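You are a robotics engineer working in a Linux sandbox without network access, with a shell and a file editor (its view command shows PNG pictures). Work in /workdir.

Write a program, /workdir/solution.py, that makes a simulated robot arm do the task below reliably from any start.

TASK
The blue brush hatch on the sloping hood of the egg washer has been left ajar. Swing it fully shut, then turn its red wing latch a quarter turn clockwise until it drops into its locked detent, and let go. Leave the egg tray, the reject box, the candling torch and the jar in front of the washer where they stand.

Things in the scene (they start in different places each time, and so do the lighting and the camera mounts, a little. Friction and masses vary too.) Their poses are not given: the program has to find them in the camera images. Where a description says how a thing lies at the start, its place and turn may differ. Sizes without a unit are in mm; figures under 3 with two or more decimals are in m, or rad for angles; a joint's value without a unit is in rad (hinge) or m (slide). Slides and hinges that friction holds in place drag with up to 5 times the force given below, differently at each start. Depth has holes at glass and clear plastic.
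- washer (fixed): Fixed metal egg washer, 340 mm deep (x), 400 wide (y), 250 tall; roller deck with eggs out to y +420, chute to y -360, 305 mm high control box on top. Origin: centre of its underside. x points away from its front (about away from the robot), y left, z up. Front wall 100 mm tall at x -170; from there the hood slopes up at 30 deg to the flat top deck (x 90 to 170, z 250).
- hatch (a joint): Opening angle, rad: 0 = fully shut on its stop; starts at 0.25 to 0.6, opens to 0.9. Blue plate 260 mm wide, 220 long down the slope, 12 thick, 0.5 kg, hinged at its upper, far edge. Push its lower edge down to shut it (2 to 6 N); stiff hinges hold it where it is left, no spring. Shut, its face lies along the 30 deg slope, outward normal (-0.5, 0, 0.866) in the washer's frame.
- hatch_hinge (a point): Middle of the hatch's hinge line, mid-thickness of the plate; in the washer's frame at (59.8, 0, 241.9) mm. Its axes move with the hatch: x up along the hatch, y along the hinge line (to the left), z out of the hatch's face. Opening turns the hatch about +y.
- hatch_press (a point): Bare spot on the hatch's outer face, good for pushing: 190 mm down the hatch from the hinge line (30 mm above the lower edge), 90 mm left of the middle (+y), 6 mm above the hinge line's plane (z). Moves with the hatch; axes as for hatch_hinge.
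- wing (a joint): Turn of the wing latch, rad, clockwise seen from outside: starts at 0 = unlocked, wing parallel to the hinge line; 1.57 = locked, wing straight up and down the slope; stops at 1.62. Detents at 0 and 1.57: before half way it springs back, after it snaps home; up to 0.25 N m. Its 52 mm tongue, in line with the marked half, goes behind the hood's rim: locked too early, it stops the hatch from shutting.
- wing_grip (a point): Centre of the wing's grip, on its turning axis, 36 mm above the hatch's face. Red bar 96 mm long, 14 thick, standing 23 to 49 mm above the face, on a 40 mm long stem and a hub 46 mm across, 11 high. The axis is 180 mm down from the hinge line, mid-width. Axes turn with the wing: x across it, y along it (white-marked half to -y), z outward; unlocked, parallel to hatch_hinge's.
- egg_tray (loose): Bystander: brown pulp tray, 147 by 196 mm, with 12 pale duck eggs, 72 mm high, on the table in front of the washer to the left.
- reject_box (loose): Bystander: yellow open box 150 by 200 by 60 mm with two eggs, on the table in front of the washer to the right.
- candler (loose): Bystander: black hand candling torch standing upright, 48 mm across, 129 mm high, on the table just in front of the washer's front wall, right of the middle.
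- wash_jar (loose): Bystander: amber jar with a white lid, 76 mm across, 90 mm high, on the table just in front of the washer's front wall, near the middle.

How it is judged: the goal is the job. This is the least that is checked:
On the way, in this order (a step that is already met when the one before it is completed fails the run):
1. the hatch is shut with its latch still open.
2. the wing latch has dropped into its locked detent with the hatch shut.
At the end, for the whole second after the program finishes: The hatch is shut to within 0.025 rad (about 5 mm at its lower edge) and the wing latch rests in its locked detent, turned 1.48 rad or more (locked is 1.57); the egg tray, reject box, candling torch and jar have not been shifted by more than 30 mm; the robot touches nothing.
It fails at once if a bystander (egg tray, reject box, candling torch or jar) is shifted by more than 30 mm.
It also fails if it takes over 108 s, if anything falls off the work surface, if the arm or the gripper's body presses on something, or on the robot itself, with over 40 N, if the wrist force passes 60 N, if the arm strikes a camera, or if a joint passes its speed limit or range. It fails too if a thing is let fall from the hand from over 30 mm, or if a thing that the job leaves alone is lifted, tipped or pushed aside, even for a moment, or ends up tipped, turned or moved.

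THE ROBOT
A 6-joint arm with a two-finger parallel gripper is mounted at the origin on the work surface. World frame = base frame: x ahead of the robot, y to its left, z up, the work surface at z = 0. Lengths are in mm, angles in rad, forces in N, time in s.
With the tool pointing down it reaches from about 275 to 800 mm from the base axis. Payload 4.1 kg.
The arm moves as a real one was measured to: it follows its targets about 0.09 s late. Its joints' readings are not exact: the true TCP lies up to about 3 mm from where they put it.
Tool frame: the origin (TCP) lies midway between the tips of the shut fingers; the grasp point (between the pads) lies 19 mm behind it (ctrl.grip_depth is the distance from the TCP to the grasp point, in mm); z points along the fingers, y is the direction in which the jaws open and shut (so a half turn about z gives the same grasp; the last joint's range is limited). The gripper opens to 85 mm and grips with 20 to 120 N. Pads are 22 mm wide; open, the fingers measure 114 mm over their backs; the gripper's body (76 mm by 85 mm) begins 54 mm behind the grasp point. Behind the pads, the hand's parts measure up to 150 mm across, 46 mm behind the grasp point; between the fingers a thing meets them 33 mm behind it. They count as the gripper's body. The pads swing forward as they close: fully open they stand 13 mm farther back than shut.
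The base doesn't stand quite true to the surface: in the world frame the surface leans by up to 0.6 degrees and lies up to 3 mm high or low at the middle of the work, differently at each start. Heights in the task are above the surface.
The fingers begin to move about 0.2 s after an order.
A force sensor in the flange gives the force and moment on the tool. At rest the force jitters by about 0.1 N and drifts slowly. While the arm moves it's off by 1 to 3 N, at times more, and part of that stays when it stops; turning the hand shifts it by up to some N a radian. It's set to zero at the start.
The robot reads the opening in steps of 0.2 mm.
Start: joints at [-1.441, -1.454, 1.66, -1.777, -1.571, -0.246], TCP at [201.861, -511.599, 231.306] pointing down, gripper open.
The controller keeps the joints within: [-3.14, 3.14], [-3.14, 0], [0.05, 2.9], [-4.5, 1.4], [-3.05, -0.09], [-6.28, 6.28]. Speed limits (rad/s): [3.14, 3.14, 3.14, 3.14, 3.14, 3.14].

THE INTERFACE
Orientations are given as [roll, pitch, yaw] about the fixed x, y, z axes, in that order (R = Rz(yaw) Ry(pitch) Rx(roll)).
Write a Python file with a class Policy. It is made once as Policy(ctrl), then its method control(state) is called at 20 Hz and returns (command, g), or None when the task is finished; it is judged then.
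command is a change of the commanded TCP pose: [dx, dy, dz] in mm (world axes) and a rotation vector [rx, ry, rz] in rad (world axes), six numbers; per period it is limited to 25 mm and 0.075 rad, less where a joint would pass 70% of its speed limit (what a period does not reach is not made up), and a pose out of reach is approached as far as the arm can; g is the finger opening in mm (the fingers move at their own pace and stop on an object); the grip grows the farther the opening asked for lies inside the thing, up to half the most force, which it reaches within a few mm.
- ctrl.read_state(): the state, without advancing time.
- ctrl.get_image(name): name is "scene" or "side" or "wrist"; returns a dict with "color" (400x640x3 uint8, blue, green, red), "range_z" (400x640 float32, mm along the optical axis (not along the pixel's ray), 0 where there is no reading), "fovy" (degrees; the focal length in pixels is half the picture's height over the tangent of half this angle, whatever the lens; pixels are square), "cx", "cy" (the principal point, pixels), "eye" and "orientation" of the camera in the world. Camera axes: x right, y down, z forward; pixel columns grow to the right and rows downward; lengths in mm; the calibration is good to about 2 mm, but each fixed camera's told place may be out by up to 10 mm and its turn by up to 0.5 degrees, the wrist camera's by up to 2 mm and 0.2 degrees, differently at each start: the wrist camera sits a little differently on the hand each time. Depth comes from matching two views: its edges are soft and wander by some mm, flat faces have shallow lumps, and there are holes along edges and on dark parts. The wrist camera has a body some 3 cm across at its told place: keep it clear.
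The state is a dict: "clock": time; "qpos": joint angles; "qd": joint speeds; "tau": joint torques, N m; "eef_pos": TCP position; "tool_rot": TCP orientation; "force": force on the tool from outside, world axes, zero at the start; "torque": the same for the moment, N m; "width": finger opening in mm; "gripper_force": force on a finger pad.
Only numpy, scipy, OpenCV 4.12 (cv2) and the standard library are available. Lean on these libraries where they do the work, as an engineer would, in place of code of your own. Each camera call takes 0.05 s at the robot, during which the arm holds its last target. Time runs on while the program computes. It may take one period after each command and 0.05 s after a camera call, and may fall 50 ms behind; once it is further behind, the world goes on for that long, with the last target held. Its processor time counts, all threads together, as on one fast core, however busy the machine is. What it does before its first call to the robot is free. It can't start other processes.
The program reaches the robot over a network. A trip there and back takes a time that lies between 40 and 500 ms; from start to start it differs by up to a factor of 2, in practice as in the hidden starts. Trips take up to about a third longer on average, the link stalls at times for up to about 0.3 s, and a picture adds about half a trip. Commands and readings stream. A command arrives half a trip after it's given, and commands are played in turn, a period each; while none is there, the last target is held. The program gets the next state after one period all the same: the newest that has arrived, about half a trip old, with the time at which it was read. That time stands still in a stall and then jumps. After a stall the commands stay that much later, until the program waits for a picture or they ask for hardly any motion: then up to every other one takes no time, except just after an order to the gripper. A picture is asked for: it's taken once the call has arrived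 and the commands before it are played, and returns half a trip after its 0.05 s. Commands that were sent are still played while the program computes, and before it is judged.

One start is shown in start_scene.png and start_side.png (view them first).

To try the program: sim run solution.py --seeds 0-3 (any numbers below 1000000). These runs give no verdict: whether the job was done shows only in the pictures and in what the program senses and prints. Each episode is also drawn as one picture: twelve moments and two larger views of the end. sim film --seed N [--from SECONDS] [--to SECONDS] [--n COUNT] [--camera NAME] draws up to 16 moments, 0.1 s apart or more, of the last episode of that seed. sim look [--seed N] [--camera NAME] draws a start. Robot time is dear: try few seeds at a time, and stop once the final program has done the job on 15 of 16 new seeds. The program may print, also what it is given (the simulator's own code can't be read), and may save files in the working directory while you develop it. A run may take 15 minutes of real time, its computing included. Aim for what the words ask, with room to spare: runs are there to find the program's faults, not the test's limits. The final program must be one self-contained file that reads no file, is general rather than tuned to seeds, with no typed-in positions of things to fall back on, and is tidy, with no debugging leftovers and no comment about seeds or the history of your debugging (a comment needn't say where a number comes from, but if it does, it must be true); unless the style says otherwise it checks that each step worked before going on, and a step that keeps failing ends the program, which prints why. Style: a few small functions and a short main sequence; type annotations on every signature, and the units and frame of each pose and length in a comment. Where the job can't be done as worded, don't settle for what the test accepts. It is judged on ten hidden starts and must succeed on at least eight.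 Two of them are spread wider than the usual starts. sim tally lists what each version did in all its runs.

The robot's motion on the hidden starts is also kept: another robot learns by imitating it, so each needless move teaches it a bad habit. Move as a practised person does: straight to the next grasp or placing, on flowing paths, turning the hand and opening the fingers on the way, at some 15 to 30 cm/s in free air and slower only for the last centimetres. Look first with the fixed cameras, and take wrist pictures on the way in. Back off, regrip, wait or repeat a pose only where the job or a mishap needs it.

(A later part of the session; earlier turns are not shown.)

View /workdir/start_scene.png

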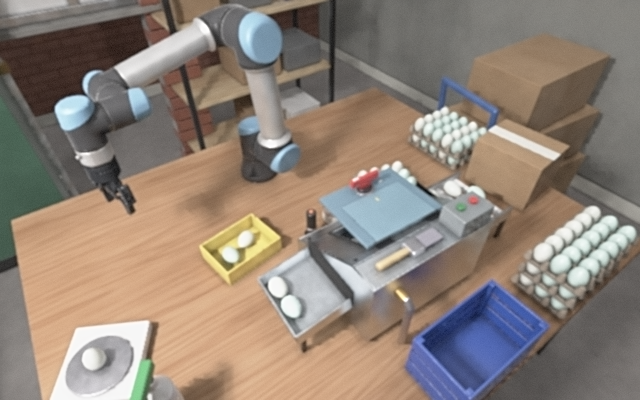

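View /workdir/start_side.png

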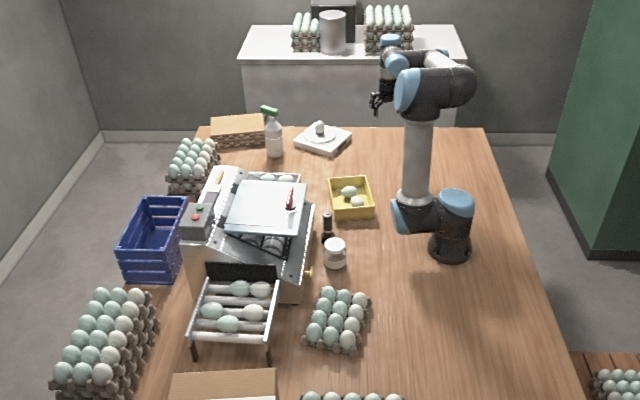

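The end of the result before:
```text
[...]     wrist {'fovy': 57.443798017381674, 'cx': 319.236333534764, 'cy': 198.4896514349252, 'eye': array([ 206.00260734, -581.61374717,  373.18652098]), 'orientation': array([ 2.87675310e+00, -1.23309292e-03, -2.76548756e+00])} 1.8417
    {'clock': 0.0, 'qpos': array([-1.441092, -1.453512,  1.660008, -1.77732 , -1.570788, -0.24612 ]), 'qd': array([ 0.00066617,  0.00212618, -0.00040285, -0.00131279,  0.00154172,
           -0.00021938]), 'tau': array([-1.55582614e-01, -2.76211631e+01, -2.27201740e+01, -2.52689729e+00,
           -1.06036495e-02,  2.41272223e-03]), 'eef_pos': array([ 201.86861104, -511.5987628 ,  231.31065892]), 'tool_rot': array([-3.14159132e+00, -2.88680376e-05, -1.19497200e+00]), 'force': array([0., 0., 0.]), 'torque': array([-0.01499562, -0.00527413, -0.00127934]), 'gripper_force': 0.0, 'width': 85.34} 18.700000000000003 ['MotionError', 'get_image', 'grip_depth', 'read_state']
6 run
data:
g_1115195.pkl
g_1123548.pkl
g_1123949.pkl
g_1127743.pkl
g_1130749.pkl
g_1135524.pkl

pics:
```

```bash
cd /workdir; cat > v.py <<'E'
import pickle,glob,cv2,numpy as np
rows=[]
for f in sorted(glob.glob('data/g_*.pkl')):
    d=pickle.load(open(f,'rb')); r=[]
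    for n,(x,y) in (('scene',(280,120)),('side',(165,130))):
        c=d[n]['color'][y:y+160,x:x+210]; z=d[n]['range_z'][y:y+160,x:x+210]
        m=np.median(z[z>0]); zz=cv2.applyColorMap(np.clip((z-m+300)/600*255,0,255).astype('u1'),cv2.COLORMAP_TURBO); zz[z==0]=0
        r+=[c,zz]
    rows.append(np.hstack(r))
cv2.imwrite('pics/a.png',cv2.resize(np.vstack(rows),None,fx=2,fy=2))
E
python3 v.py
```

View /workdir/pics/a.png

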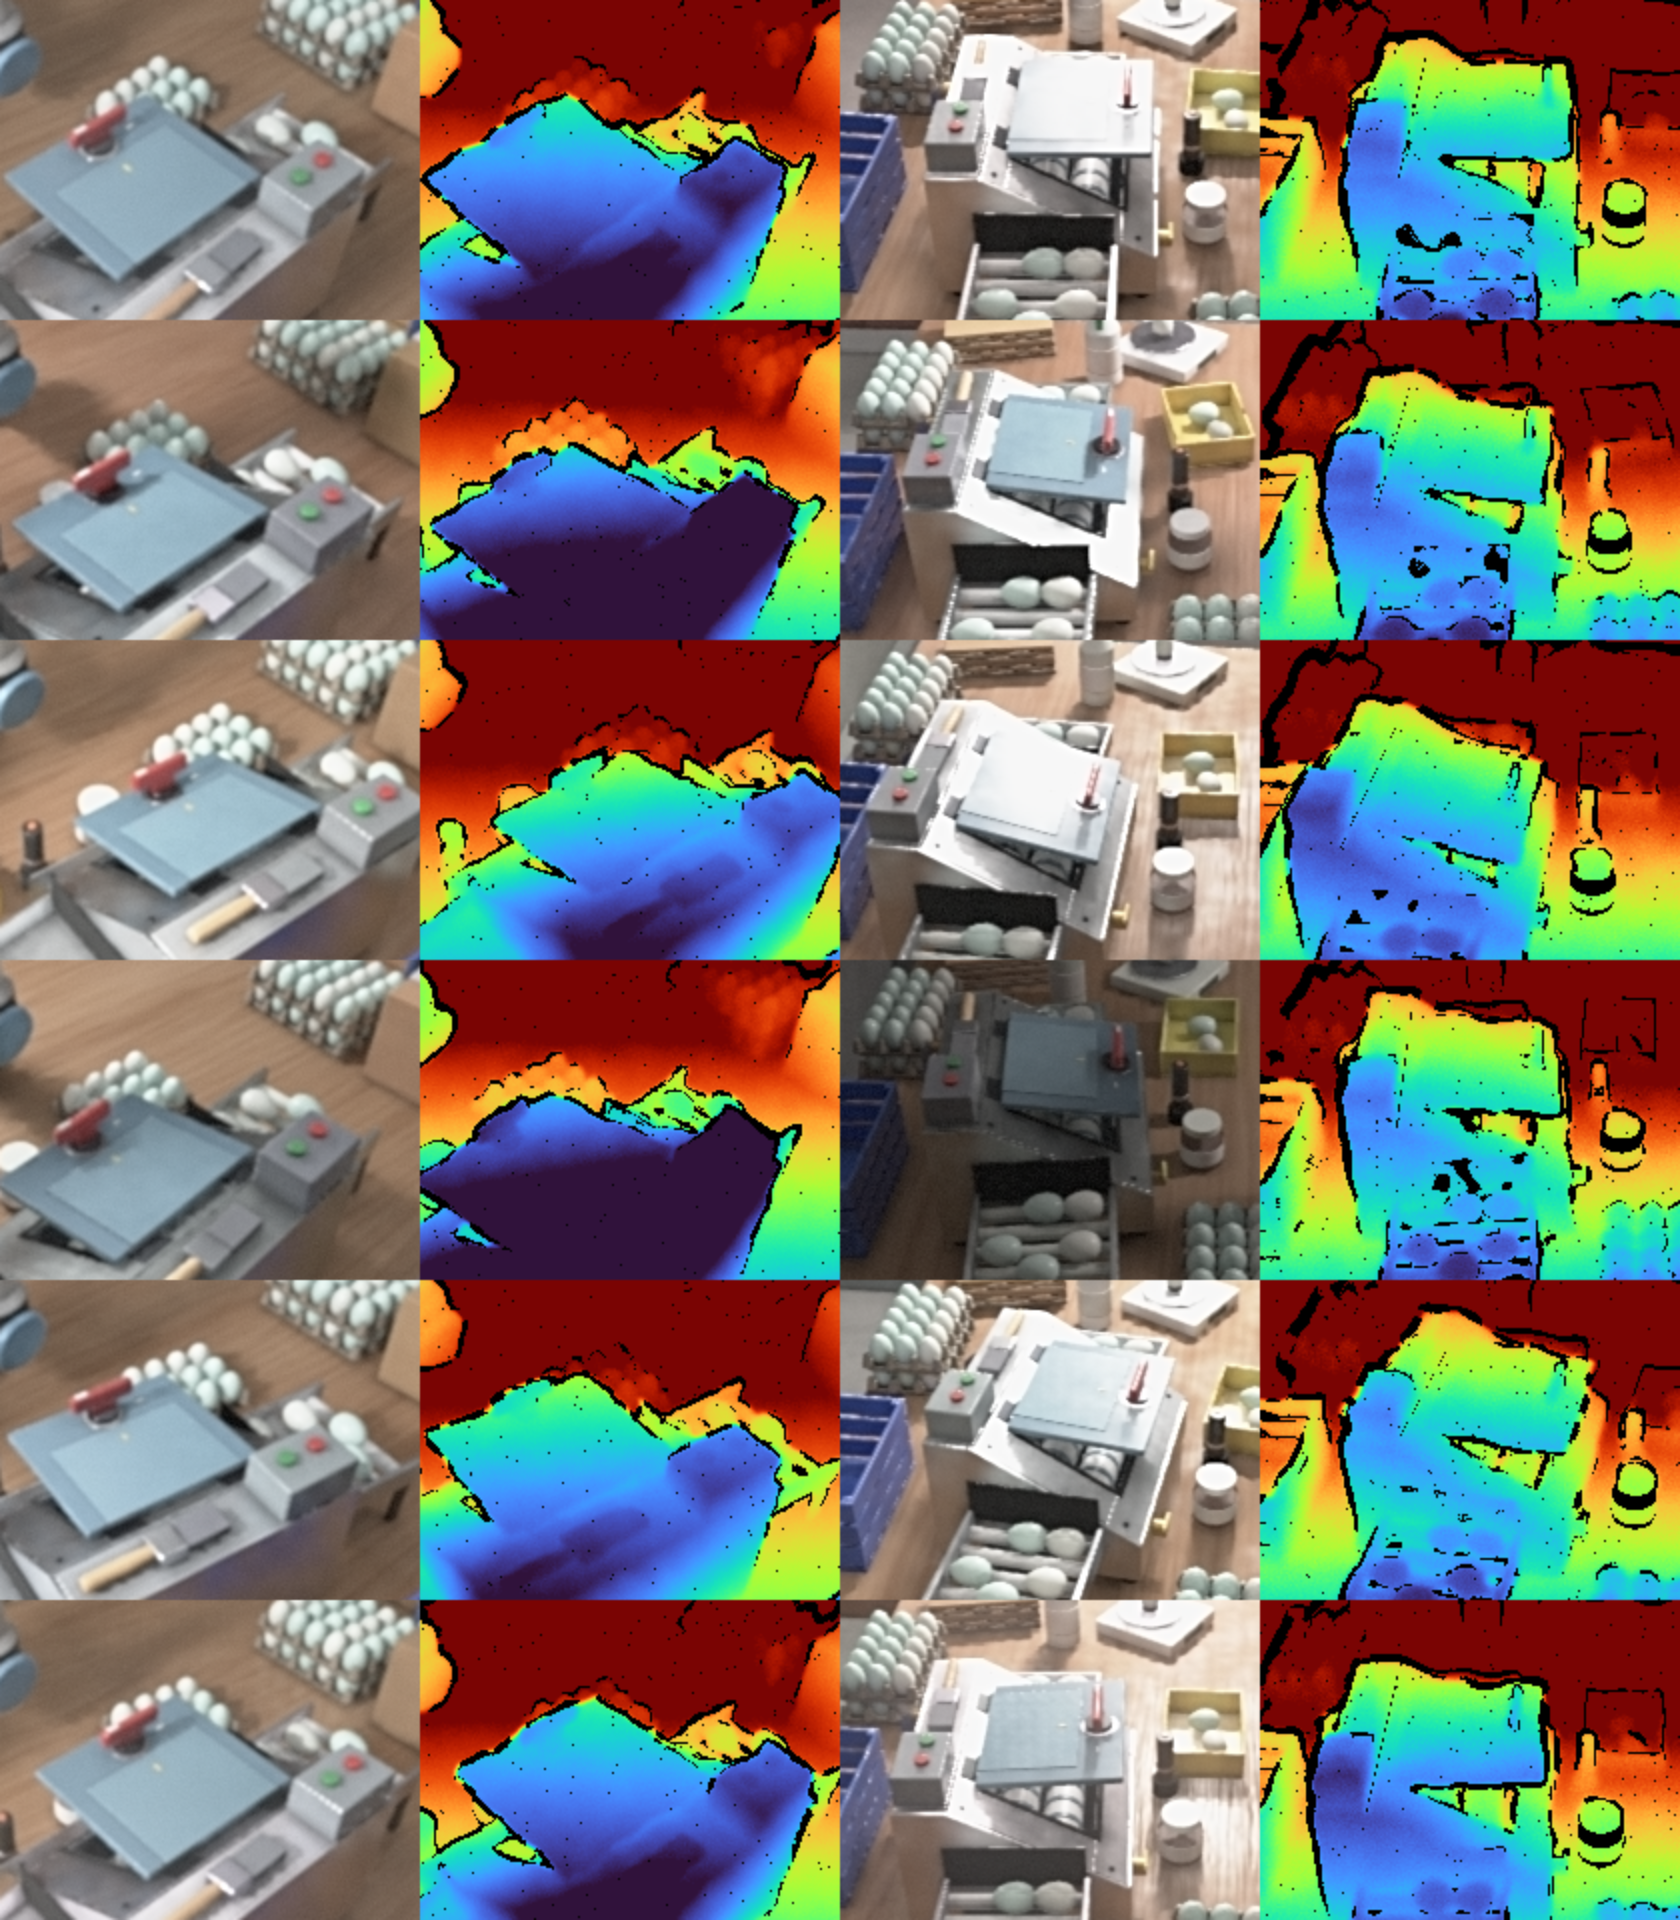

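```bash
cd /workdir; cat > c.py <<'E'
import pickle,glob,cv2,numpy as np
from scipy.spatial.transform import Rotation as Rot
np.set_printoptions(precision=2,suppress=True)
def cloud(im):
    z=im['range_z'];f=200/np.tan(np.radians(im['fovy'])/2);v,u=np.indices(z.shape)
    r=np.dstack([(u-im['cx'])/f,(v-im['cy'])/f,np.ones(z.shape)])@Rot.from_euler('xyz',im['orientation']).as_matrix().T
    return im['eye']+r*np.where(z>0,z,np.nan)[...,None]
if __name__=='__main__':
  for f in sorted(glob.glob('data/g_*.pkl')):
    d=pickle.load(open(f,'rb'))
    for n in('scene','side'):
        im=d[n];P=cloud(im);h=cv2.cvtColor(im['color'],cv2.COLOR_BGR2HSV)
        m=((h[...,0]<6)|(h[...,0]>168))&(h[...,1]>60)&(P[...,2]>150)&(P[...,2]<380)&(np.hypot(P[...,0],P[...,1])<900)
        k,l=cv2.connectedComponents(cv2.dilate(m.astype('u1'),np.ones((3,3))))
        for i in range(1,k):
            p=P[(l==i)&m]
            if len(p)<8: continue
            c,s,a=cv2.minAreaRect(p[:,:2].astype('f4'))
            w=np.linalg.svd(p[:,:2]-p[:,:2].mean(0),full_matrices=False)[2][0]; w*=np.sign(w[1])
            print(f[7:14],n,len(p),np.median(p,0),np.array(c),np.array(s),np.degrees(np.arctan2(-w[0],w[1])).round(1),np.median(h[(l==i)&m],0))
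E
python3 c.py
```

```text
1115195 scene 245 [502.14 -35.37 300.85] [491.89 -24.53] [ 24.84 115.74] 9.7 [178.  93. 127.]
1115195 scene 55 [730.71 134.52 326.54] [729.24 136.89] [19.73 22.74] 6.6 [178.  91. 166.]
1115195 side 15 [494.04   0.85 270.06] [493.62   0.72] [ 5.2  20.04] 23.1 [178.  81.  81.]
1115195 side 18 [727.55 141.56 298.7 ] [728.68 142.19] [16.37  9.72] -27.4 [  1.   70.  147.5]
1123548 scene 316 [525.67 -44.13 254.81] [495.94 -19.4 ] [ 62.81 145.86] 12.0 [178. 114. 120.]
1123548 scene 63 [760.6  120.64 311.64] [757.49 125.63] [20.15 32.66] 22.7 [178.  93. 178.]
1123548 side 59 [521.23 -21.25 244.79] [526.52 -33.08] [19.01 91.3 ] 7.7 [178.  73. 181.]
1123548 side 35 [762.05 131.67 304.71] [762.61 130.96] [17.31 23.94] 53.4 [178.  88. 180.]
1123949 scene 292 [529.5   45.47 227.11] [505.05  72.62] [ 57.42 137.44] 8.7 [176.5 114.5 147.5]
1123949 scene 59 [777.11 195.33 304.9 ] [775.87 199.06] [19.69 28.36] 21.6 [  0.  95. 188.]
1123949 side 29 [780.29 194.27 317.26] [780.82 192.01] [14.69 21.91] 17.8 [  0.  81. 158.]
1123949 side 11 [529.82  84.69 241.54] [529.84  82.34] [ 6.23 14.17] 44.1 [178.  75.  77.]
1127743 scene 307 [521.76 -68.22 243.49] [514.88 -55.61] [ 37.41 106.42] 11.8 [178. 116. 105.]
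1127743 scene 62 [747.5  113.57 304.36] [747.12 114.47] [20.9  23.45] 12.6 [178.   94.5 148.5]
1127743 side 106 [511.89 -46.51 250.  ] [512.29 -67.14] [88.73 29.6 ] 5.9 [178.  88.  75.]
1127743 side 38 [743.34 110.65 303.12] [743.4  110.84] [18.16 35.8 ] 26.4 [178.   92.5  87. ]
1130749 scene 260 [486.48 -15.3  269.71] [423.8  21.2] [ 79.95 192.41] 26.3 [177.  105.5 111. ]
1130749 scene 52 [743.53 107.26 311.94] [742.36 108.77] [16.63 19.99] 16.8 [178.   92.5 172.5]
1130749 side 24 [498.13  20.34 265.02] [497.51  15.86] [26.43  8.24] -25.5 [178.   76.   98.5]
1130749 side 21 [757.86 111.78 306.77] [757.64 110.33] [12.66 20.43] 37.0 [  1.  76. 171.]
1135524 scene 253 [514.44  12.53 304.78] [505.47  18.65] [75.44 73.14] 1.4 [177.  91. 126.]
1135524 scene 52 [744.75 179.87 321.48] [743.37 181.03] [20.96 19.36] 2.3 [  0.   92.  176.5]
1135524 side 10 [514.37  45.21 280.67] [514.22  41.64] [29.99  1.43] -6.0 [  1.5  68.5 119. ]
1135524 side 25 [746.29 188.83 302.16] [746.86 186.87] [13.79 21.17] 22.8 [  0.  73. 177.]
```

```bash
cd /workdir; cat > c2.py <<'E'
from c import *
import time
def fit_plane(p,tol):
    rng=np.random.default_rng(0); s=p[rng.choice(len(p),400)]
    t=s[rng.integers(400,size=(150,3))]; n=np.cross(t[:,1]-t[:,0],t[:,2]-t[:,0]); n/=np.linalg.norm(n,axis=1,keepdims=True)+1e-9
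    sc=(abs(s@n.T-(n*t[:,0]).sum(1))<tol).sum(0)*(abs(n[:,2])>.7); b=sc.argmax(); c,n=t[b,0],n[b]
    for _ in range(3):
        q=p[abs((p-c)@n)<tol]; c=q.mean(0); n=np.linalg.eigh(np.cov(q.T))[1][:,0]
    return c,n*np.sign(n[2])
def coarse(im,seed=None):
    P=cloud(im);h=cv2.cvtColor(im['color'],cv2.COLOR_BGR2HSV)
    m=((h[...,0]<6)|(h[...,0]>168))&(h[...,1]>60)&(P[...,2]>150)&(P[...,2]<380)&(np.hypot(P[...,0],P[...,1])<900)
    k,l,st,_=cv2.connectedComponentsWithStats(m.astype('u1'))
    if seed is None: seed=np.median(P[l==1+st[1:,4].argmax()],0)
    d=np.linalg.norm(P-seed,axis=2)
    c,n=fit_plane(P[d<130],4)
    on=((abs((P-c)@n)<6)&(d<165)).astype('u1')
    on=cv2.morphologyEx(on,cv2.MORPH_OPEN,np.ones((3,3)))
    k,l,st,_=cv2.connectedComponentsWithStats(on); on=l==1+st[1:,4].argmax()
    cc,s,a=cv2.minAreaRect(P[on][:,:2].astype('f4'))
    yaw=np.radians((a+45)%90-45); y=np.array([-np.sin(yaw),np.cos(yaw),0]); x=np.cross(y,n);x/=np.linalg.norm(x)
    u=(P[on]-c)@x; v=(P[on]-c)@y
    lo,hi=np.percentile(v,[.3,99.7])
    g=c+x*(np.percentile(u,.3)+40)+y*(lo+hi)/2+36*n
    ang=np.pi/6-np.arcsin(x[2])
    print(seed,g,'yaw',np.degrees(yaw).round(1),'w',(hi-lo).round(),'ang',ang.round(3),'ny',(n@y).round(3),'hinge',g-42*n+180*x)
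    return seed,on,g,yaw,ang
if __name__=='__main__':
  rows=[]
  for f in sorted(glob.glob('data/g_*.pkl')):
    d=pickle.load(open(f,'rb'));seed=None;r=[]
    for n,(x,y) in (('scene',(280,120)),('side',(165,130))):
        t=time.time();seed,on,*_=coarse(d[n],seed); c=d[n]['color'].copy(); c[on,1]=255; r.append(c[y:y+160,x:x+210])
    rows.append(np.vstack(r));print(time.time()-t)
  cv2.imwrite('pics/a.png',cv2.resize(np.hstack(rows),None,fx=1.5,fy=1.5))
E
python3 c2.py
```

View /workdir/pics/a.png

```text
[502.14 -35.37 300.85] [503.72 -35.85 302.2 ] yaw 3.6 w 248.0 ang 0.506 ny -0.009 hinge [684.07 -24.24 263.41]
[502.14 -35.37 300.85] [505.24 -25.19 272.32] yaw 6.1 w 234.0 ang 0.519 ny -0.005 hinge [684.39  -5.83 231.17]
0.019447803497314453
[525.67 -44.13 254.81] [524.5  -43.7  257.96] yaw 2.7 w 249.0 ang 0.341 ny -0.013 hinge [708.9  -34.42 249.34]
[525.67 -44.13 254.81] [539.97 -31.84 251.47] yaw 22.5 w 240.0 ang 0.319 ny 0.06 hinge [711.65  36.48 246.91]
0.021103620529174805
[529.5   45.47 227.11] [528.3   44.49 234.82] yaw -0.2 w 246.0 ang 0.25 ny -0.001 hinge [712.95  43.78 242.96]
[529.5   45.47 227.11] [547.45  38.48 251.34] yaw 20.3 w 228.0 ang 0.289 ny 0.091 hinge [722.1   98.98 252.46]
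0.019559621810913086
[521.76 -68.22 243.49] [518.98 -66.76 249.05] yaw 6.2 w 249.0 ang 0.346 ny -0.009 hinge [702.44 -46.36 239.43]
[521.76 -68.22 243.49] [517.58 -55.83 256.15] yaw 4.9 w 235.0 ang 0.35 ny -0.005 hinge [701.44 -39.87 245.96]
0.018585205078125
[486.48 -15.3  269.71] [487.46 -18.15 272.42] yaw -6.9 w 249.0 ang 0.442 ny -0.02 hinge [669.07 -39.22 245.31]
[486.48 -15.3  269.71] [501.09  -2.01 268.59] yaw -9.1 w 237.0 ang 0.448 ny -0.003 hinge [681.44 -30.87 240.26]
0.0186004638671875
[514.44  12.53 304.78] [523.32  14.68 307.66] yaw 2.5 w 247.0 ang 0.579 ny 0.004 hinge [700.57  22.15 255.78]
[514.44  12.53 304.78] [525.78  25.74 287.22] yaw 6.4 w 243.0 ang 0.573 ny -0.028 hinge [702.23  46.66 236.31]
0.018735885620117188
```

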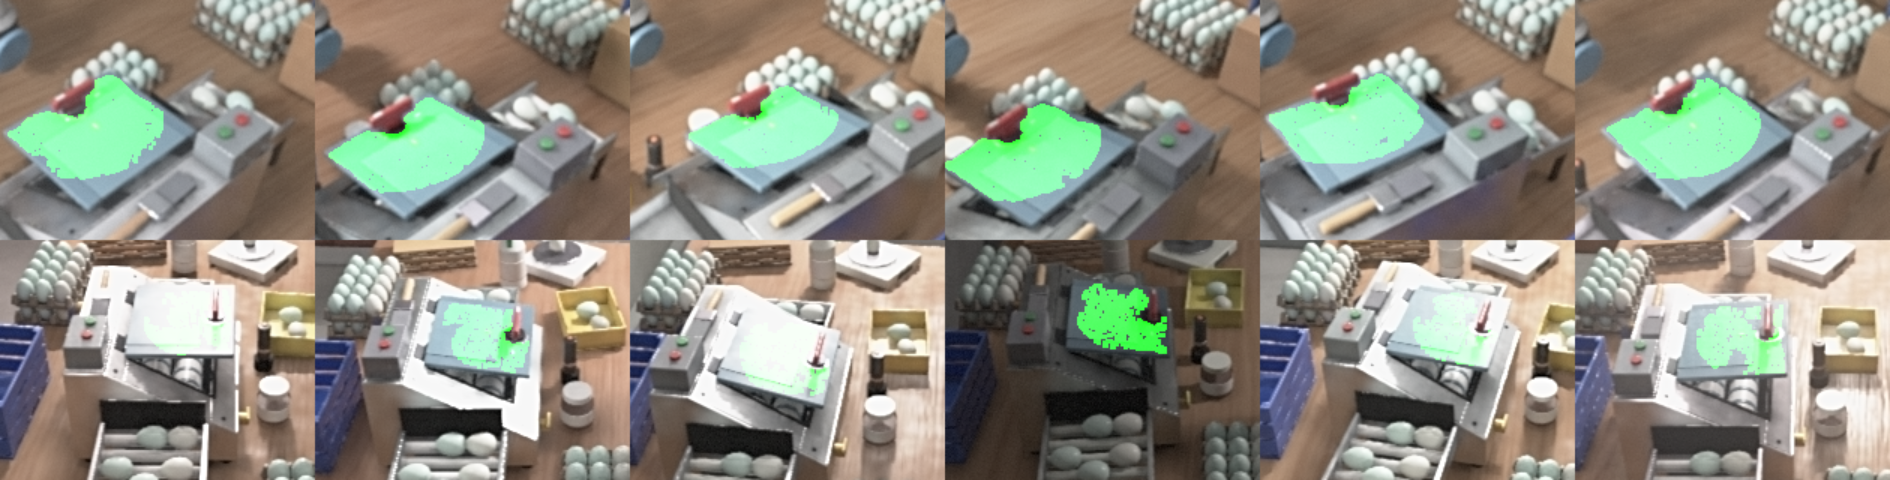

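```bash
cd /workdir; (sed '/^if __name__/,$d' c.py; sed '/^if __name__/,$d;1d' c2.py; cat <<'E'
class Policy:
    def __init__(s,c): s.c=c; s.g=None
    def control(s,st):
        s.st=st
        if s.g is None: s.g=s.run()
        return next(s.g,None)
    def run(s):
        sc=s.c.get_image('scene'); _,_,g,yaw,ang=coarse(sc)
        H=Rot.from_euler('yz',[ang-np.pi/6,yaw]); T=Rot.from_euler('xz',[np.pi,-np.pi/2])
        p0=s.st['eef_pos'].copy(); R0=Rot.from_euler('xyz',s.st['tool_rot'])
        p1=g+H.apply([-10,90,45]); R1=H*T; rv=(R1*R0.inv()).as_rotvec()
        a=p0+(p1-p0)/3; a[2]=p1[2]+20; b=p0+(p1-p0)*.85; b[2]=p1[2]+50
        N=70;last=p0;ul=0
        for i in range(1,N+1):
            u=(1-np.cos(np.pi*i/N))/2; p=(1-u)**3*p0+3*u*(1-u)**2*a+3*u*u*(1-u)*b+u**3*p1
            yield np.r_[p-last,rv*(u-ul)],0
            last=p;ul=u
        w=s.c.get_image('wrist'); s1=s.c.read_state()
        w2=s.c.get_image('wrist'); s2=s.c.read_state()
        print(p1,s1['eef_pos'],s2['eef_pos'],s2['qpos'],s2['force'],s2['width'],w['eye'],w2['eye'])
        pickle.dump(dict(scene=sc,w=w,w2=w2,st=s2),open('data/w_%d.pkl'%int(abs(sc['eye'][0])*1000),'wb'))
E
) > hov.py; sim run hov.py --seeds 2-7
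cat > v.py <<'E'
import pickle,glob,cv2,numpy as np
rows=[]
for f in sorted(glob.glob('data/w_*.pkl')):
    d=pickle.load(open(f,'rb'))
    c=d['w']['color']; z=d['w']['range_z']
    zz=cv2.applyColorMap(np.clip((z-140)/250*255,0,255).astype('u1'),cv2.COLORMAP_TURBO); zz[z==0]=0
    rows.append(np.vstack([c,zz]))
cv2.imwrite('pics/a.png',np.vstack([np.hstack(rows[:3]),np.hstack(rows[3:6])]))
E
python3 v.py
```

View /workdir/pics/a.png

```text
seed 2: ran (6.29 s)
  peaks (forces smoothed over 0.04 s; joint_speed as a share of its limit): {'wrist_N': 0.8, 'joint_speed': 0.33}
  printed:
    [486.48 -15.3  269.71] [487.46 -18.15 272.42] yaw -6.9 w 249.0 ang 0.442 ny -0.02 hinge [669.07 -39.22 245.31]
    [484.69  72.84 316.45] [484.68  72.83 316.47] [484.68  72.82 316.47] [-0.13 -1.67  1.68 -1.67 -1.57  1.56] [-0.05 -1.11  0.68] 0.0 [443.41  10.2  456.31] [443.55  10.67 456.09]
seed 3: ran (6.35 s)
  peaks (forces smoothed over 0.04 s; joint_speed as a share of its limit): {'wrist_N': 0.41, 'joint_speed': 0.35}
  printed:
    [529.5   45.47 227.11] [528.3   44.49 234.82] yaw -0.2 w 246.0 ang 0.25 ny -0.001 hinge [712.95  43.78 242.96]
    [506.88 134.58 275.46] [506.87 134.58 275.45] [506.86 134.58 275.46] [ 0.   -1.68  1.87 -2.03 -1.57  1.58] [-0.08 -0.74 -0.19] 0.0 [447.15  67.66 406.43] [447.28  68.16 406.18]
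seed 4: ran (6.46 s)
  peaks (forces smoothed over 0.04 s; joint_speed as a share of its limit): {'wrist_N': 1.98, 'joint_speed': 0.32}
  printed:
    [514.44  12.53 304.78] [523.32  14.68 307.66] yaw 2.5 w 247.0 ang 0.579 ny 0.004 hinge [700.57  22.15 255.78]
    [511.95 104.27 353.14] [511.94 104.27 353.15] [511.94 104.28 353.15] [-0.06 -1.5   1.38 -1.4  -1.58  1.47] [0.35 0.39 0.55] 0.0 [500.86  37.05 496.02] [500.86  37.08 496.03]
seed 5: ran (6.89 s)
  peaks (forces smoothed over 0.04 s; joint_speed as a share of its limit): {'wrist_N': 0.86, 'joint_speed': 0.29}
  printed:
    [525.67 -44.13 254.81] [524.5  -43.7  257.96] yaw 2.7 w 249.0 ang 0.341 ny -0.013 hinge [708.9  -34.42 249.34]
    [502.25  45.35 300.39] [502.24  45.35 300.37] [502.25  45.34 300.38] [-0.2  -1.7   1.78 -1.83 -1.53  1.32] [ 0.63 -0.41  0.73] 0.0 [458.07 -23.89 436.18] [458.21 -23.47 435.94]
seed 6: ran (6.59 s)
  peaks (forces smoothed over 0.04 s; joint_speed as a share of its limit): {'wrist_N': 1.83, 'joint_speed': 0.34}
  printed:
    [519.94  53.2  300.05] [520.83  51.21 303.8 ] yaw 4.5 w 245.0 ang 0.58 ny -0.008 hinge [697.58  65.58 251.69]
    [506.28 140.34 349.29] [506.29 140.36 349.29] [506.31 140.35 349.28] [ 0.01 -1.49  1.39 -1.41 -1.57  1.51] [ 0.18 -1.25 -0.29] 0.0 [497.64  72.32 492.38] [497.83  72.81 492.18]
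seed 7: ran (6.9 s)
  peaks (forces smoothed over 0.04 s; joint_speed as a share of its limit): {'wrist_N': 1.77, 'joint_speed': 0.35}
  printed:
    [483.69  44.89 266.61] [482.39  45.14 271.12] yaw 2.0 w 249.0 ang 0.361 ny -0.016 hinge [666.68  52.37 258.87]
    [462.04 134.48 313.9 ] [462.04 134.5  313.89] [462.06 134.48 313.91] [-0.   -1.74  1.78 -1.77 -1.56  1.53] [ 0.06 -0.46  0.68] 0.0 [419.75  65.8  450.59] [419.87  66.3  450.36]
seed 2 drawn, picture: /workdir/pics/film_12_2.png
seed 3 drawn, picture: /workdir/pics/film_12_3.png
seed 4 drawn, picture: /workdir/pics/film_12_4.png
seed 5 drawn, picture: /workdir/pics/film_12_5.png
seed 6 drawn, picture: /workdir/pics/film_12_6.png
seed 7 drawn, picture: /workdir/pics/film_12_7.png
6 run
```

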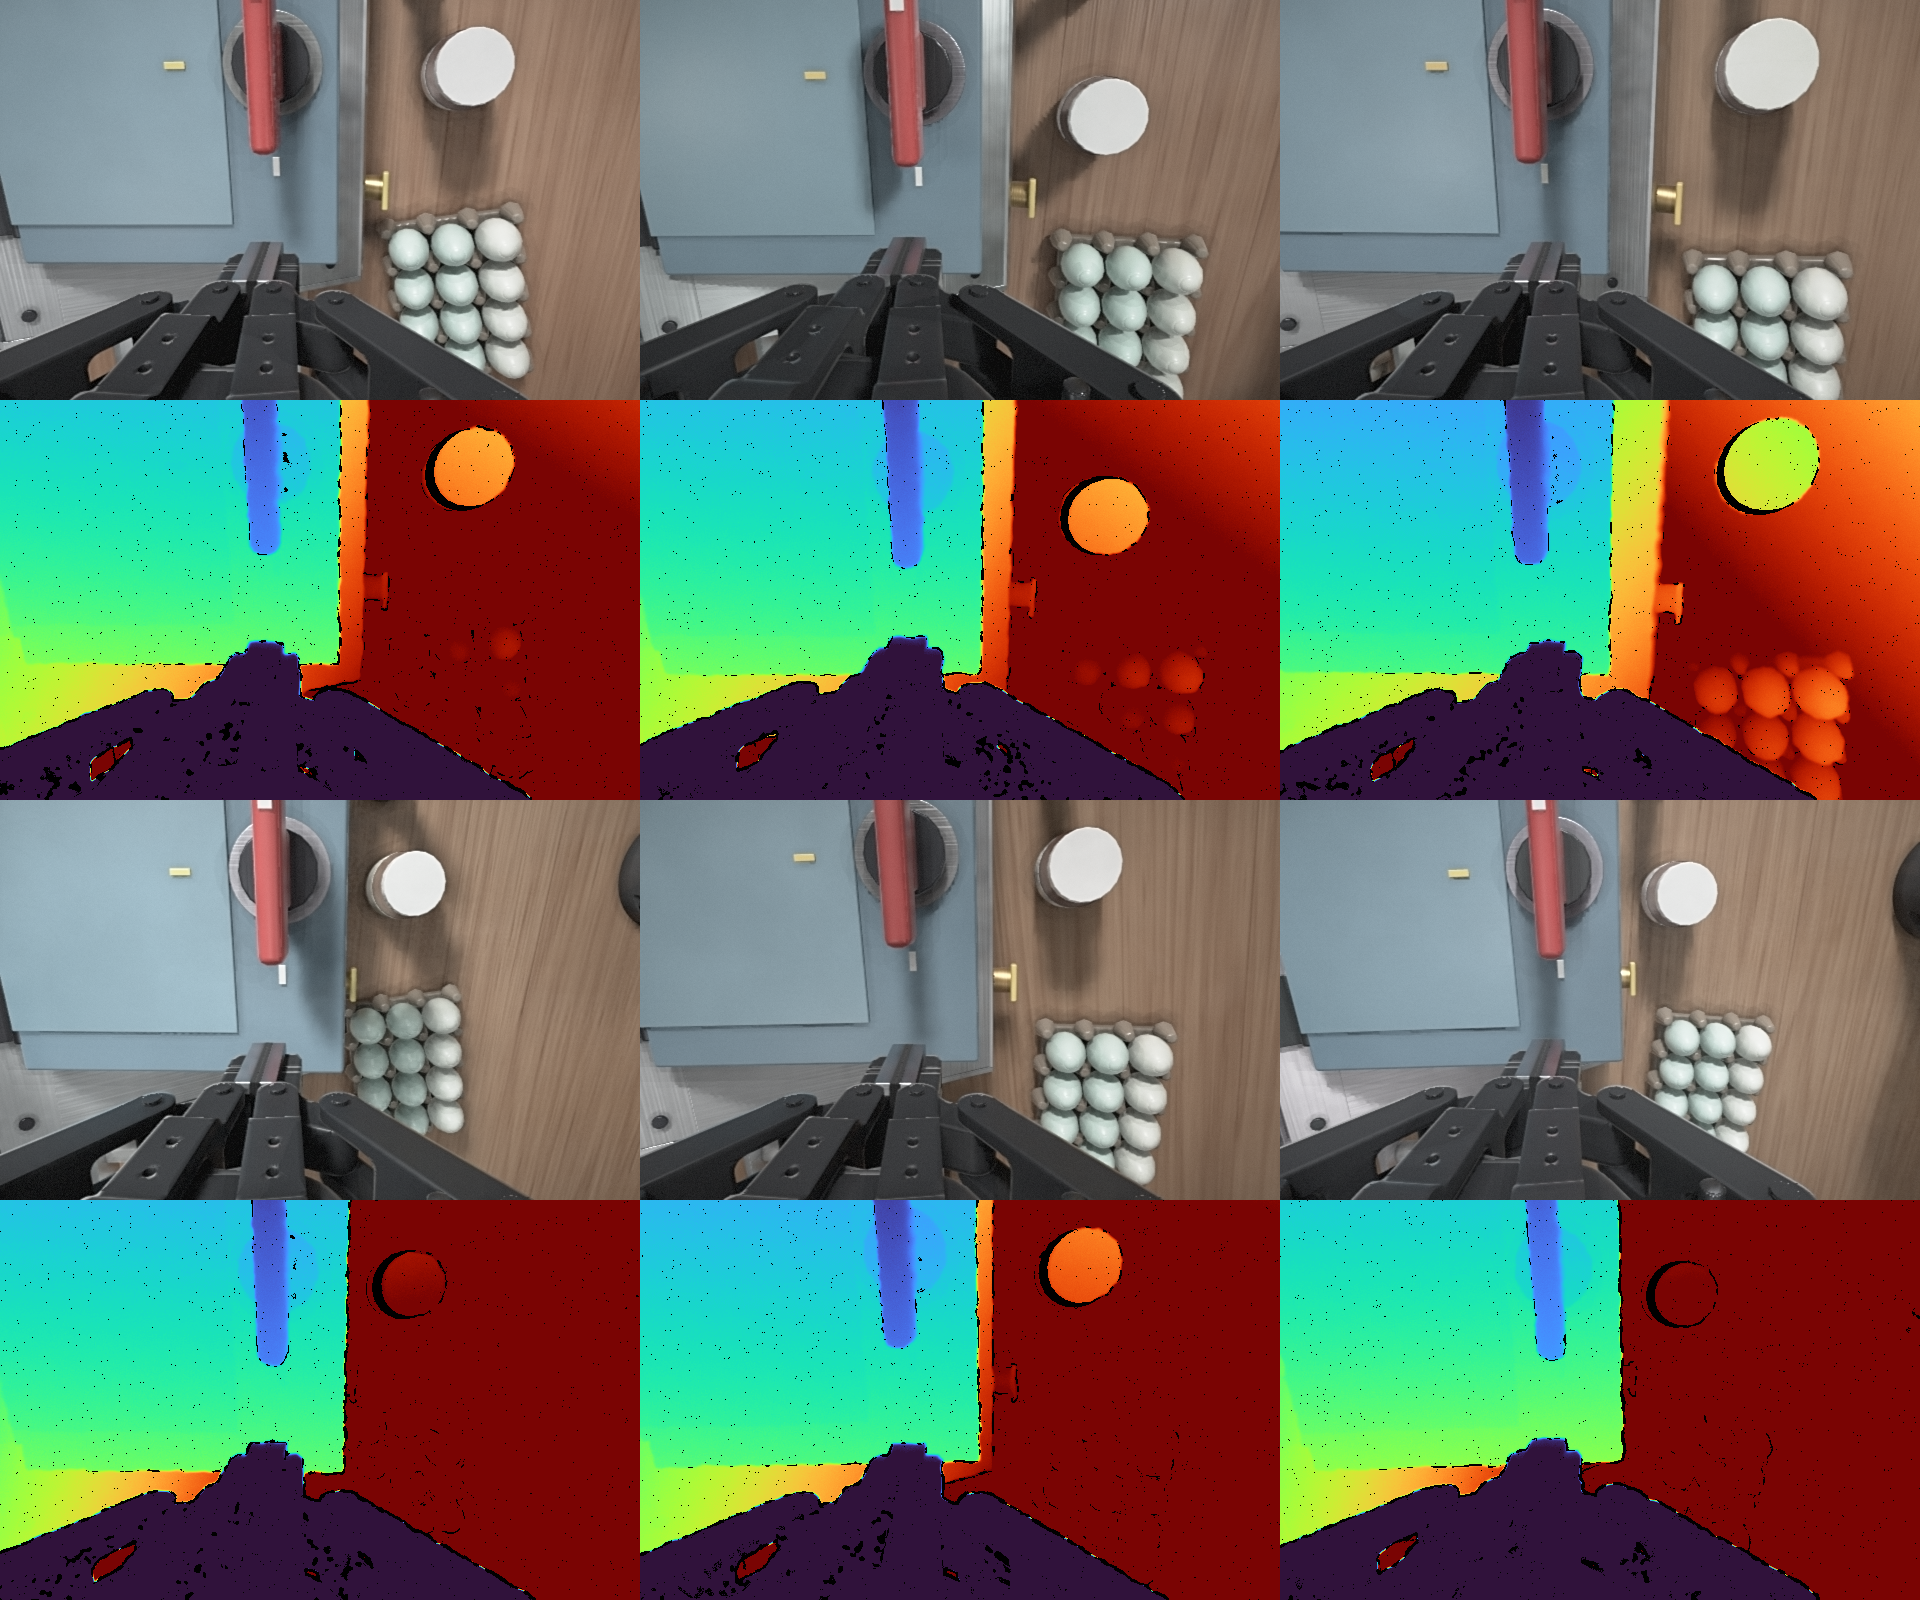

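```bash
cd /workdir; cat > c3.py <<'E'
from c2 import *
rows=[]
for f in sorted(glob.glob('data/w_*.pkl')):
    d=pickle.load(open(f,'rb')); _,_,g,yaw,ang=coarse(d['scene'])
    for key in('w','w2'):
        im=d[key];P=cloud(im); H=Rot.from_euler('yz',[ang-np.pi/6,yaw]).as_matrix(); o=g-36*H[:,2]
        for it in range(2):
            L=(P-o)@H; x,y,z=L.transpose(2,0,1)
            m=(abs(z)<25)&(x>-35)&(x<170)&(abs(y)<125)&(np.hypot(x,y)>40)
            pan=m&(x>45)&(x<150)&(abs(y)<90)
            c,n=fit_plane(P[pan],1.5)
            rim=m&(x<22)&(x>-32)&(abs(y)<120)
            off=np.median((P[rim]-c)@n); c=c+off*n
            h=(P-c)@n; w=(h>40)&(h<56)&(np.hypot(x,y)<70)
            q=P[w]-np.outer(h[w],n); yy=np.linalg.eigh(np.cov(q.T))[1][:,2]; yy*=np.sign(yy[1]); xx=np.cross(yy,n)
            o=q.mean(0); o=o+yy*(np.percentile((q-o)@yy,99.8)-48); H=np.c_[xx,yy,n]
        L=(P-o)@H; x,y,z=L.transpose(2,0,1)
        pl=(abs(z)<4)&(x<120)&(abs(y)<150)
        e=[(yb,x[pl&(abs(y-yb)<3)].min()) for yb in range(-20,110,6)]; e=np.polyfit(*np.array(e).T,1)
        e2=[(xb,y[pl&(abs(x-xb)<3)].max()) for xb in range(30,115,6)]; e2=np.polyfit(*np.array(e2).T,1)
        hinge=o+180*xx-6*n; a=np.pi/6-np.arcsin(xx[2])
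        S=Rot.from_rotvec(-a*yy).as_matrix()@H; Ls=(P-hinge)@S
        hood=(abs(Ls[...,2]+6)<12)&(Ls[...,1]>140)&(Ls[...,1]<190)&(Ls[...,0]<0)&(Ls[...,0]>-250)
        hood2=(abs(Ls[...,2]+6)<12)&(Ls[...,0]<-228)&(Ls[...,0]>-260)
        print(key,'o',o,'yaw %.1f ang %.3f roll %.3f off %.2f top %.1f'%(np.degrees(np.arctan2(-yy[0],yy[1])),a,yy[2],off,np.median(h[w])),'edge',e,e2,'hinge',hinge,'hood',hood.sum(),np.polyval(np.polyfit(Ls[hood][:,0],Ls[hood][:,2],1),[0,-190]),hood2.sum(),np.median(Ls[hood2][:,2]).round(1) if hood2.any() else '')
    r=[]
    for Z in(z,Ls[...,2]+6):
        r.append(cv2.applyColorMap(np.clip(np.nan_to_num(Z,nan=-9)*20+128,0,255).astype('u1'),cv2.COLORMAP_TURBO))
    rows.append(np.vstack(r))
cv2.imwrite('pics/a.png',np.vstack([np.hstack(rows[:3]),np.hstack(rows[3:6])]))
E
python3 c3.py
```

View /workdir/pics/a.png

```text
[483.69  44.89 266.61] [482.39  45.14 271.12] yaw 2.0 w 249.0 ang 0.361 ny -0.016 hinge [666.68  52.37 258.87]
w o [483.98  46.65 226.86] yaw 2.5 ang 0.386 roll 0.011 off -2.13 top 48.3 edge [  0.   -37.84] [  0.04 128.14] hinge [662.94  54.26 245.66] hood 7002 [-8.05 -8.25] 4448 -9.5
w2 o [483.94  46.96 226.88] yaw 2.3 ang 0.386 roll 0.011 off -2.09 top 48.2 edge [ -0.01 -37.46] [  0.03 128.36] hinge [662.92  54.07 245.68] hood 7114 [-7.9  -8.08] 4458 -9.4
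[525.67 -44.13 254.81] [524.5  -43.7  257.96] yaw 2.7 w 249.0 ang 0.341 ny -0.013 hinge [708.9  -34.42 249.34]
w o [524.54 -36.38 217.45] yaw 3.4 ang 0.362 roll 0.009 off -2.10 top 48.2 edge [  0.   -37.94] [  0.27 113.19] hinge [702.87 -26.07 240.41] hood 4215 [-7.71 -6.99] 4991 -8.4
w2 o [524.6  -36.44 217.46] yaw 3.5 ang 0.363 roll 0.008 off -2.15 top 48.2 edge [ -0.   -37.77] [  0.14 118.42] hinge [702.92 -25.72 240.33] hood 4318 [-7.71 -7.03] 5043 -8.3
[529.5   45.47 227.11] [528.3   44.49 234.82] yaw -0.2 w 246.0 ang 0.25 ny -0.001 hinge [712.95  43.78 242.96]
w o [536.15  48.44 204.72] yaw -0.2 ang 0.271 roll 0.003 off -2.13 top 48.1 edge [  0.01 -37.69] [  0.03 132.33] hinge [711.94  47.6  243.88] hood 7460 [-8.03 -9.58] 9466 -11.1
w2 o [536.03  48.31 204.67] yaw -0.5 ang 0.271 roll 0.004 off -2.12 top 48.1 edge [ -0.01 -37.36] [  0.11 126.47] hinge [711.8   46.74 243.87] hood 7605 [-7.94 -9.47] 9443 -11.2
[519.94  53.2  300.05] [520.83  51.21 303.8 ] yaw 4.5 w 245.0 ang 0.58 ny -0.008 hinge [697.58  65.58 251.69]
w o [508.01  56.35 264.53] yaw 4.3 ang 0.601 roll 0.005 off -2.09 top 48.3 edge [ -0.   -37.41] [  0.14 120.02] hinge [686.5   69.9  244.66] hood 5659 [-8.14 -6.04] 2 -6.7
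w2 o [508.08  56.42 264.5 ] yaw 4.2 ang 0.601 roll 0.005 off -2.08 top 48.3 edge [ -0.   -37.61] [  0.14 119.84] hinge [686.59  69.68 244.68] hood 5748 [-8.09 -5.36] 2 -11.0
[486.48 -15.3  269.71] [487.46 -18.15 272.42] yaw -6.9 w 249.0 ang 0.442 ny -0.02 hinge [669.07 -39.22 245.31]
w o [486.71 -21.04 236.68] yaw -5.4 ang 0.460 roll 0.008 off -2.11 top 48.0 edge [ -0.01 -37.15] [  0.02 129.54] hinge [665.92 -38.11 242.18] hood 7770 [-7.85 -7.06] 1871 -7.8
w2 o [486.7  -21.09 236.66] yaw -5.4 ang 0.460 roll 0.008 off -2.11 top 48.0 edge [ -0.  -37.5] [  0.02 128.32] hinge [665.91 -38.11 242.17] hood 7789 [-7.86 -7.1 ] 1826 -7.8
[514.44  12.53 304.78] [523.32  14.68 307.66] yaw 2.5 w 247.0 ang 0.579 ny 0.004 hinge [700.57  22.15 255.78]
w o [514.87  19.41 258.31] yaw 4.6 ang 0.579 roll 0.002 off -2.11 top 48.3 edge [  0.   -37.86] [  0.24 112.77] hinge [693.67  33.82 242.29] hood 4604 [-8.63 -6.08] 18 -8.9
w2 o [514.88  18.82 258.33] yaw 4.4 ang 0.580 roll 0.001 off -2.12 top 48.3 edge [  0.   -37.98] [  0.1  121.14] hinge [693.72  32.67 242.28] hood 4687 [-8.35 -5.7 ] 29 -9.4
```

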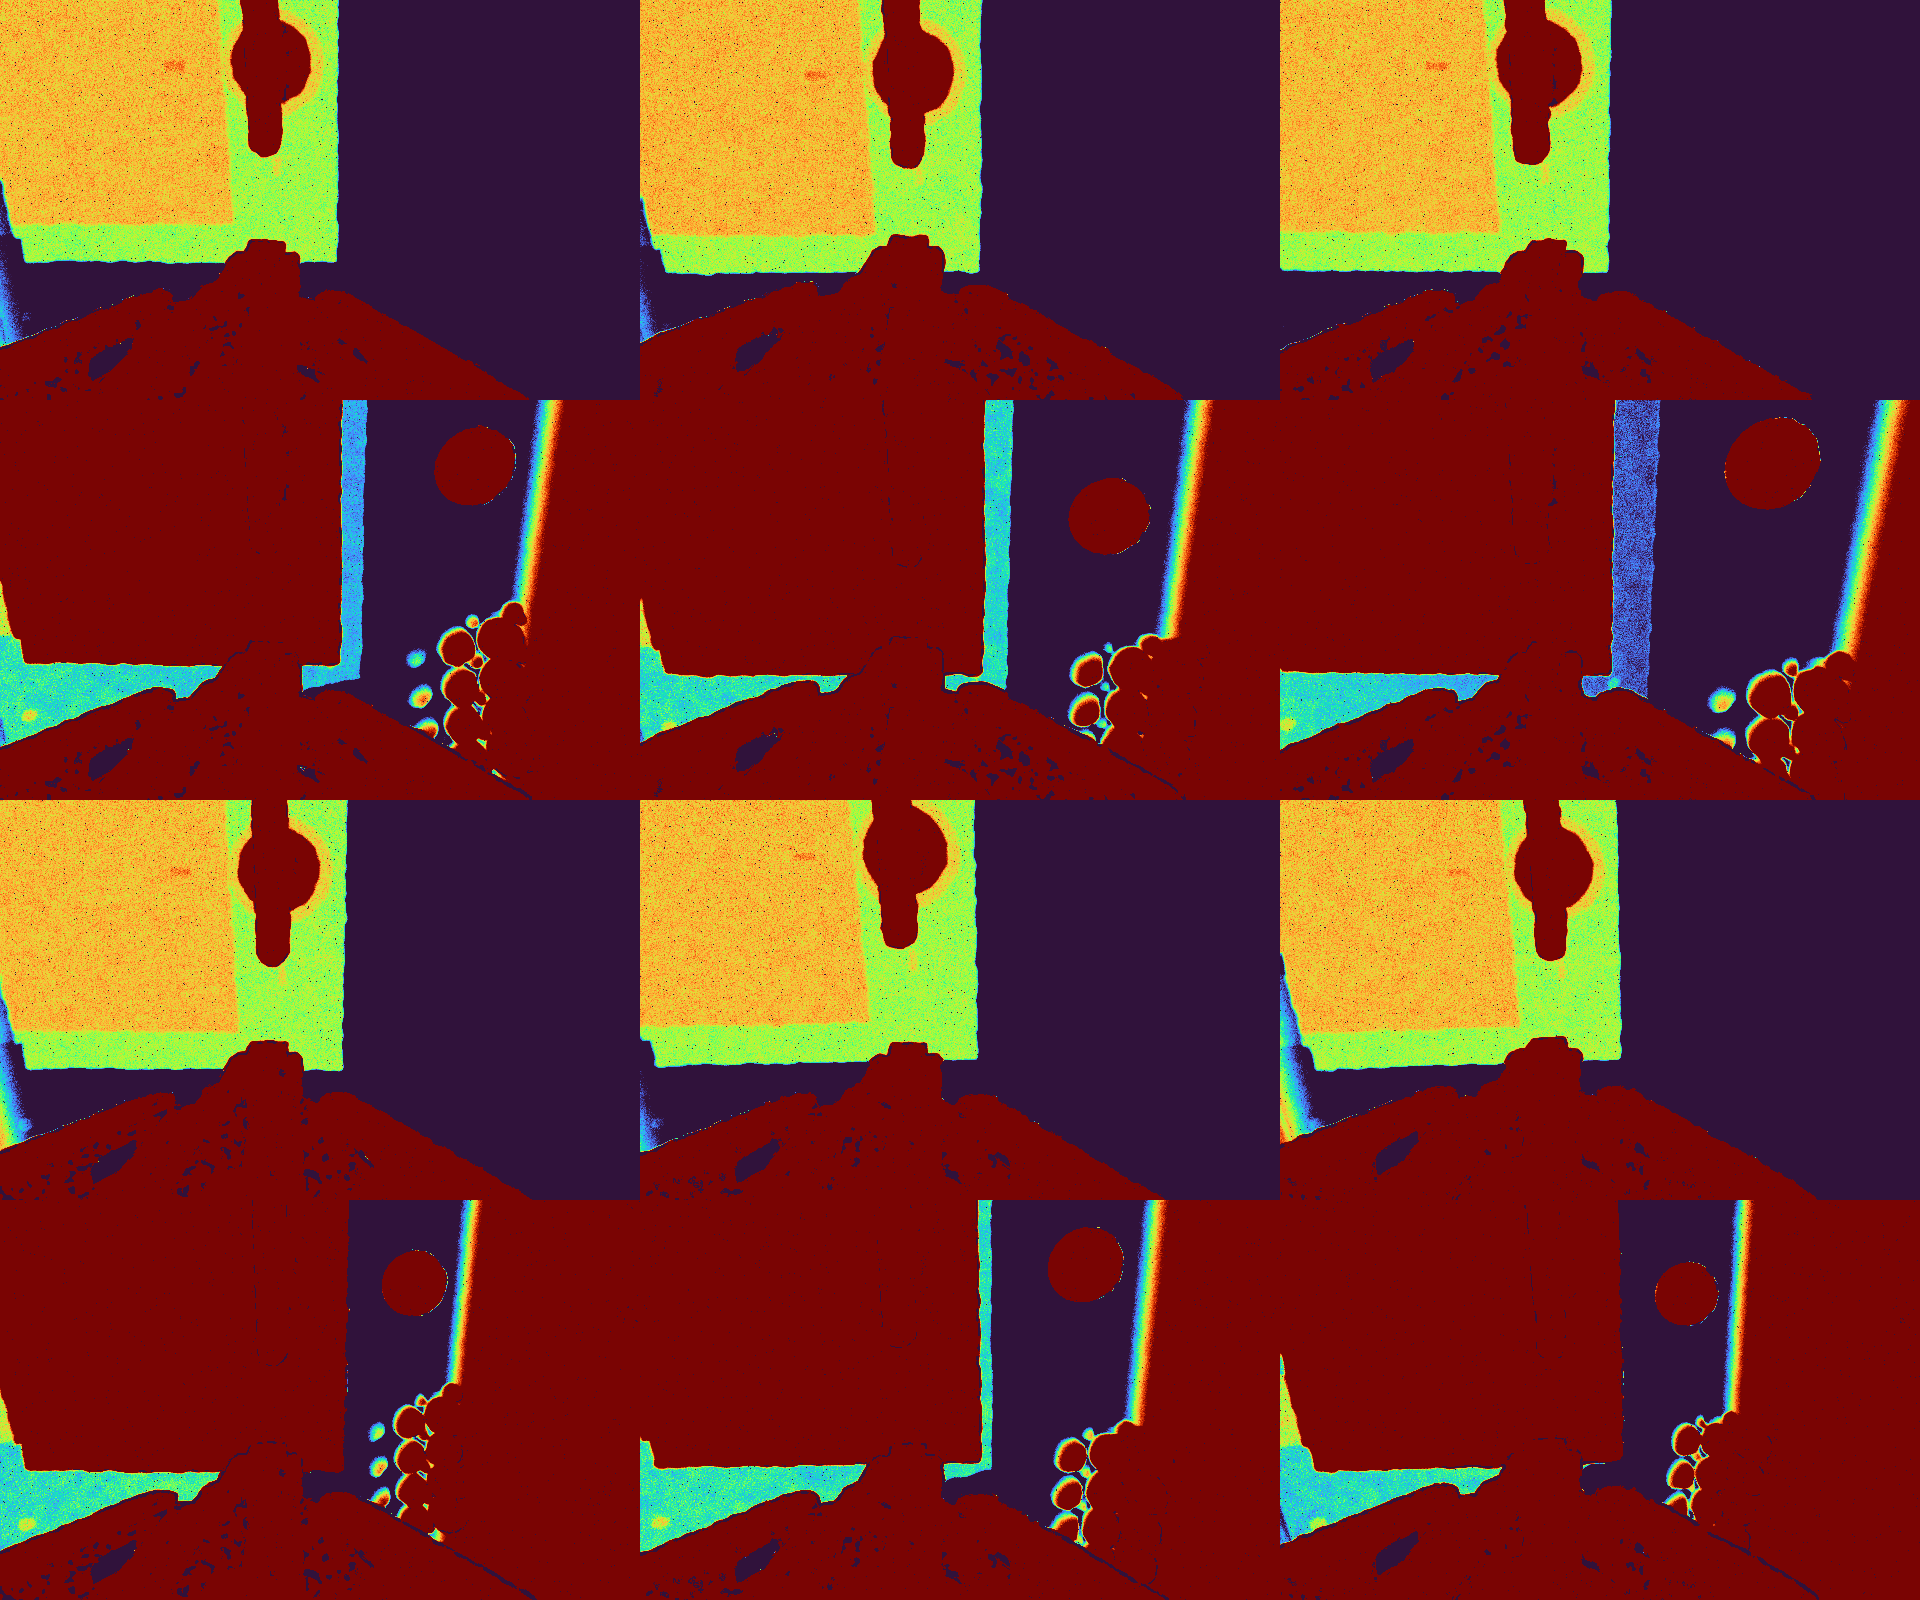

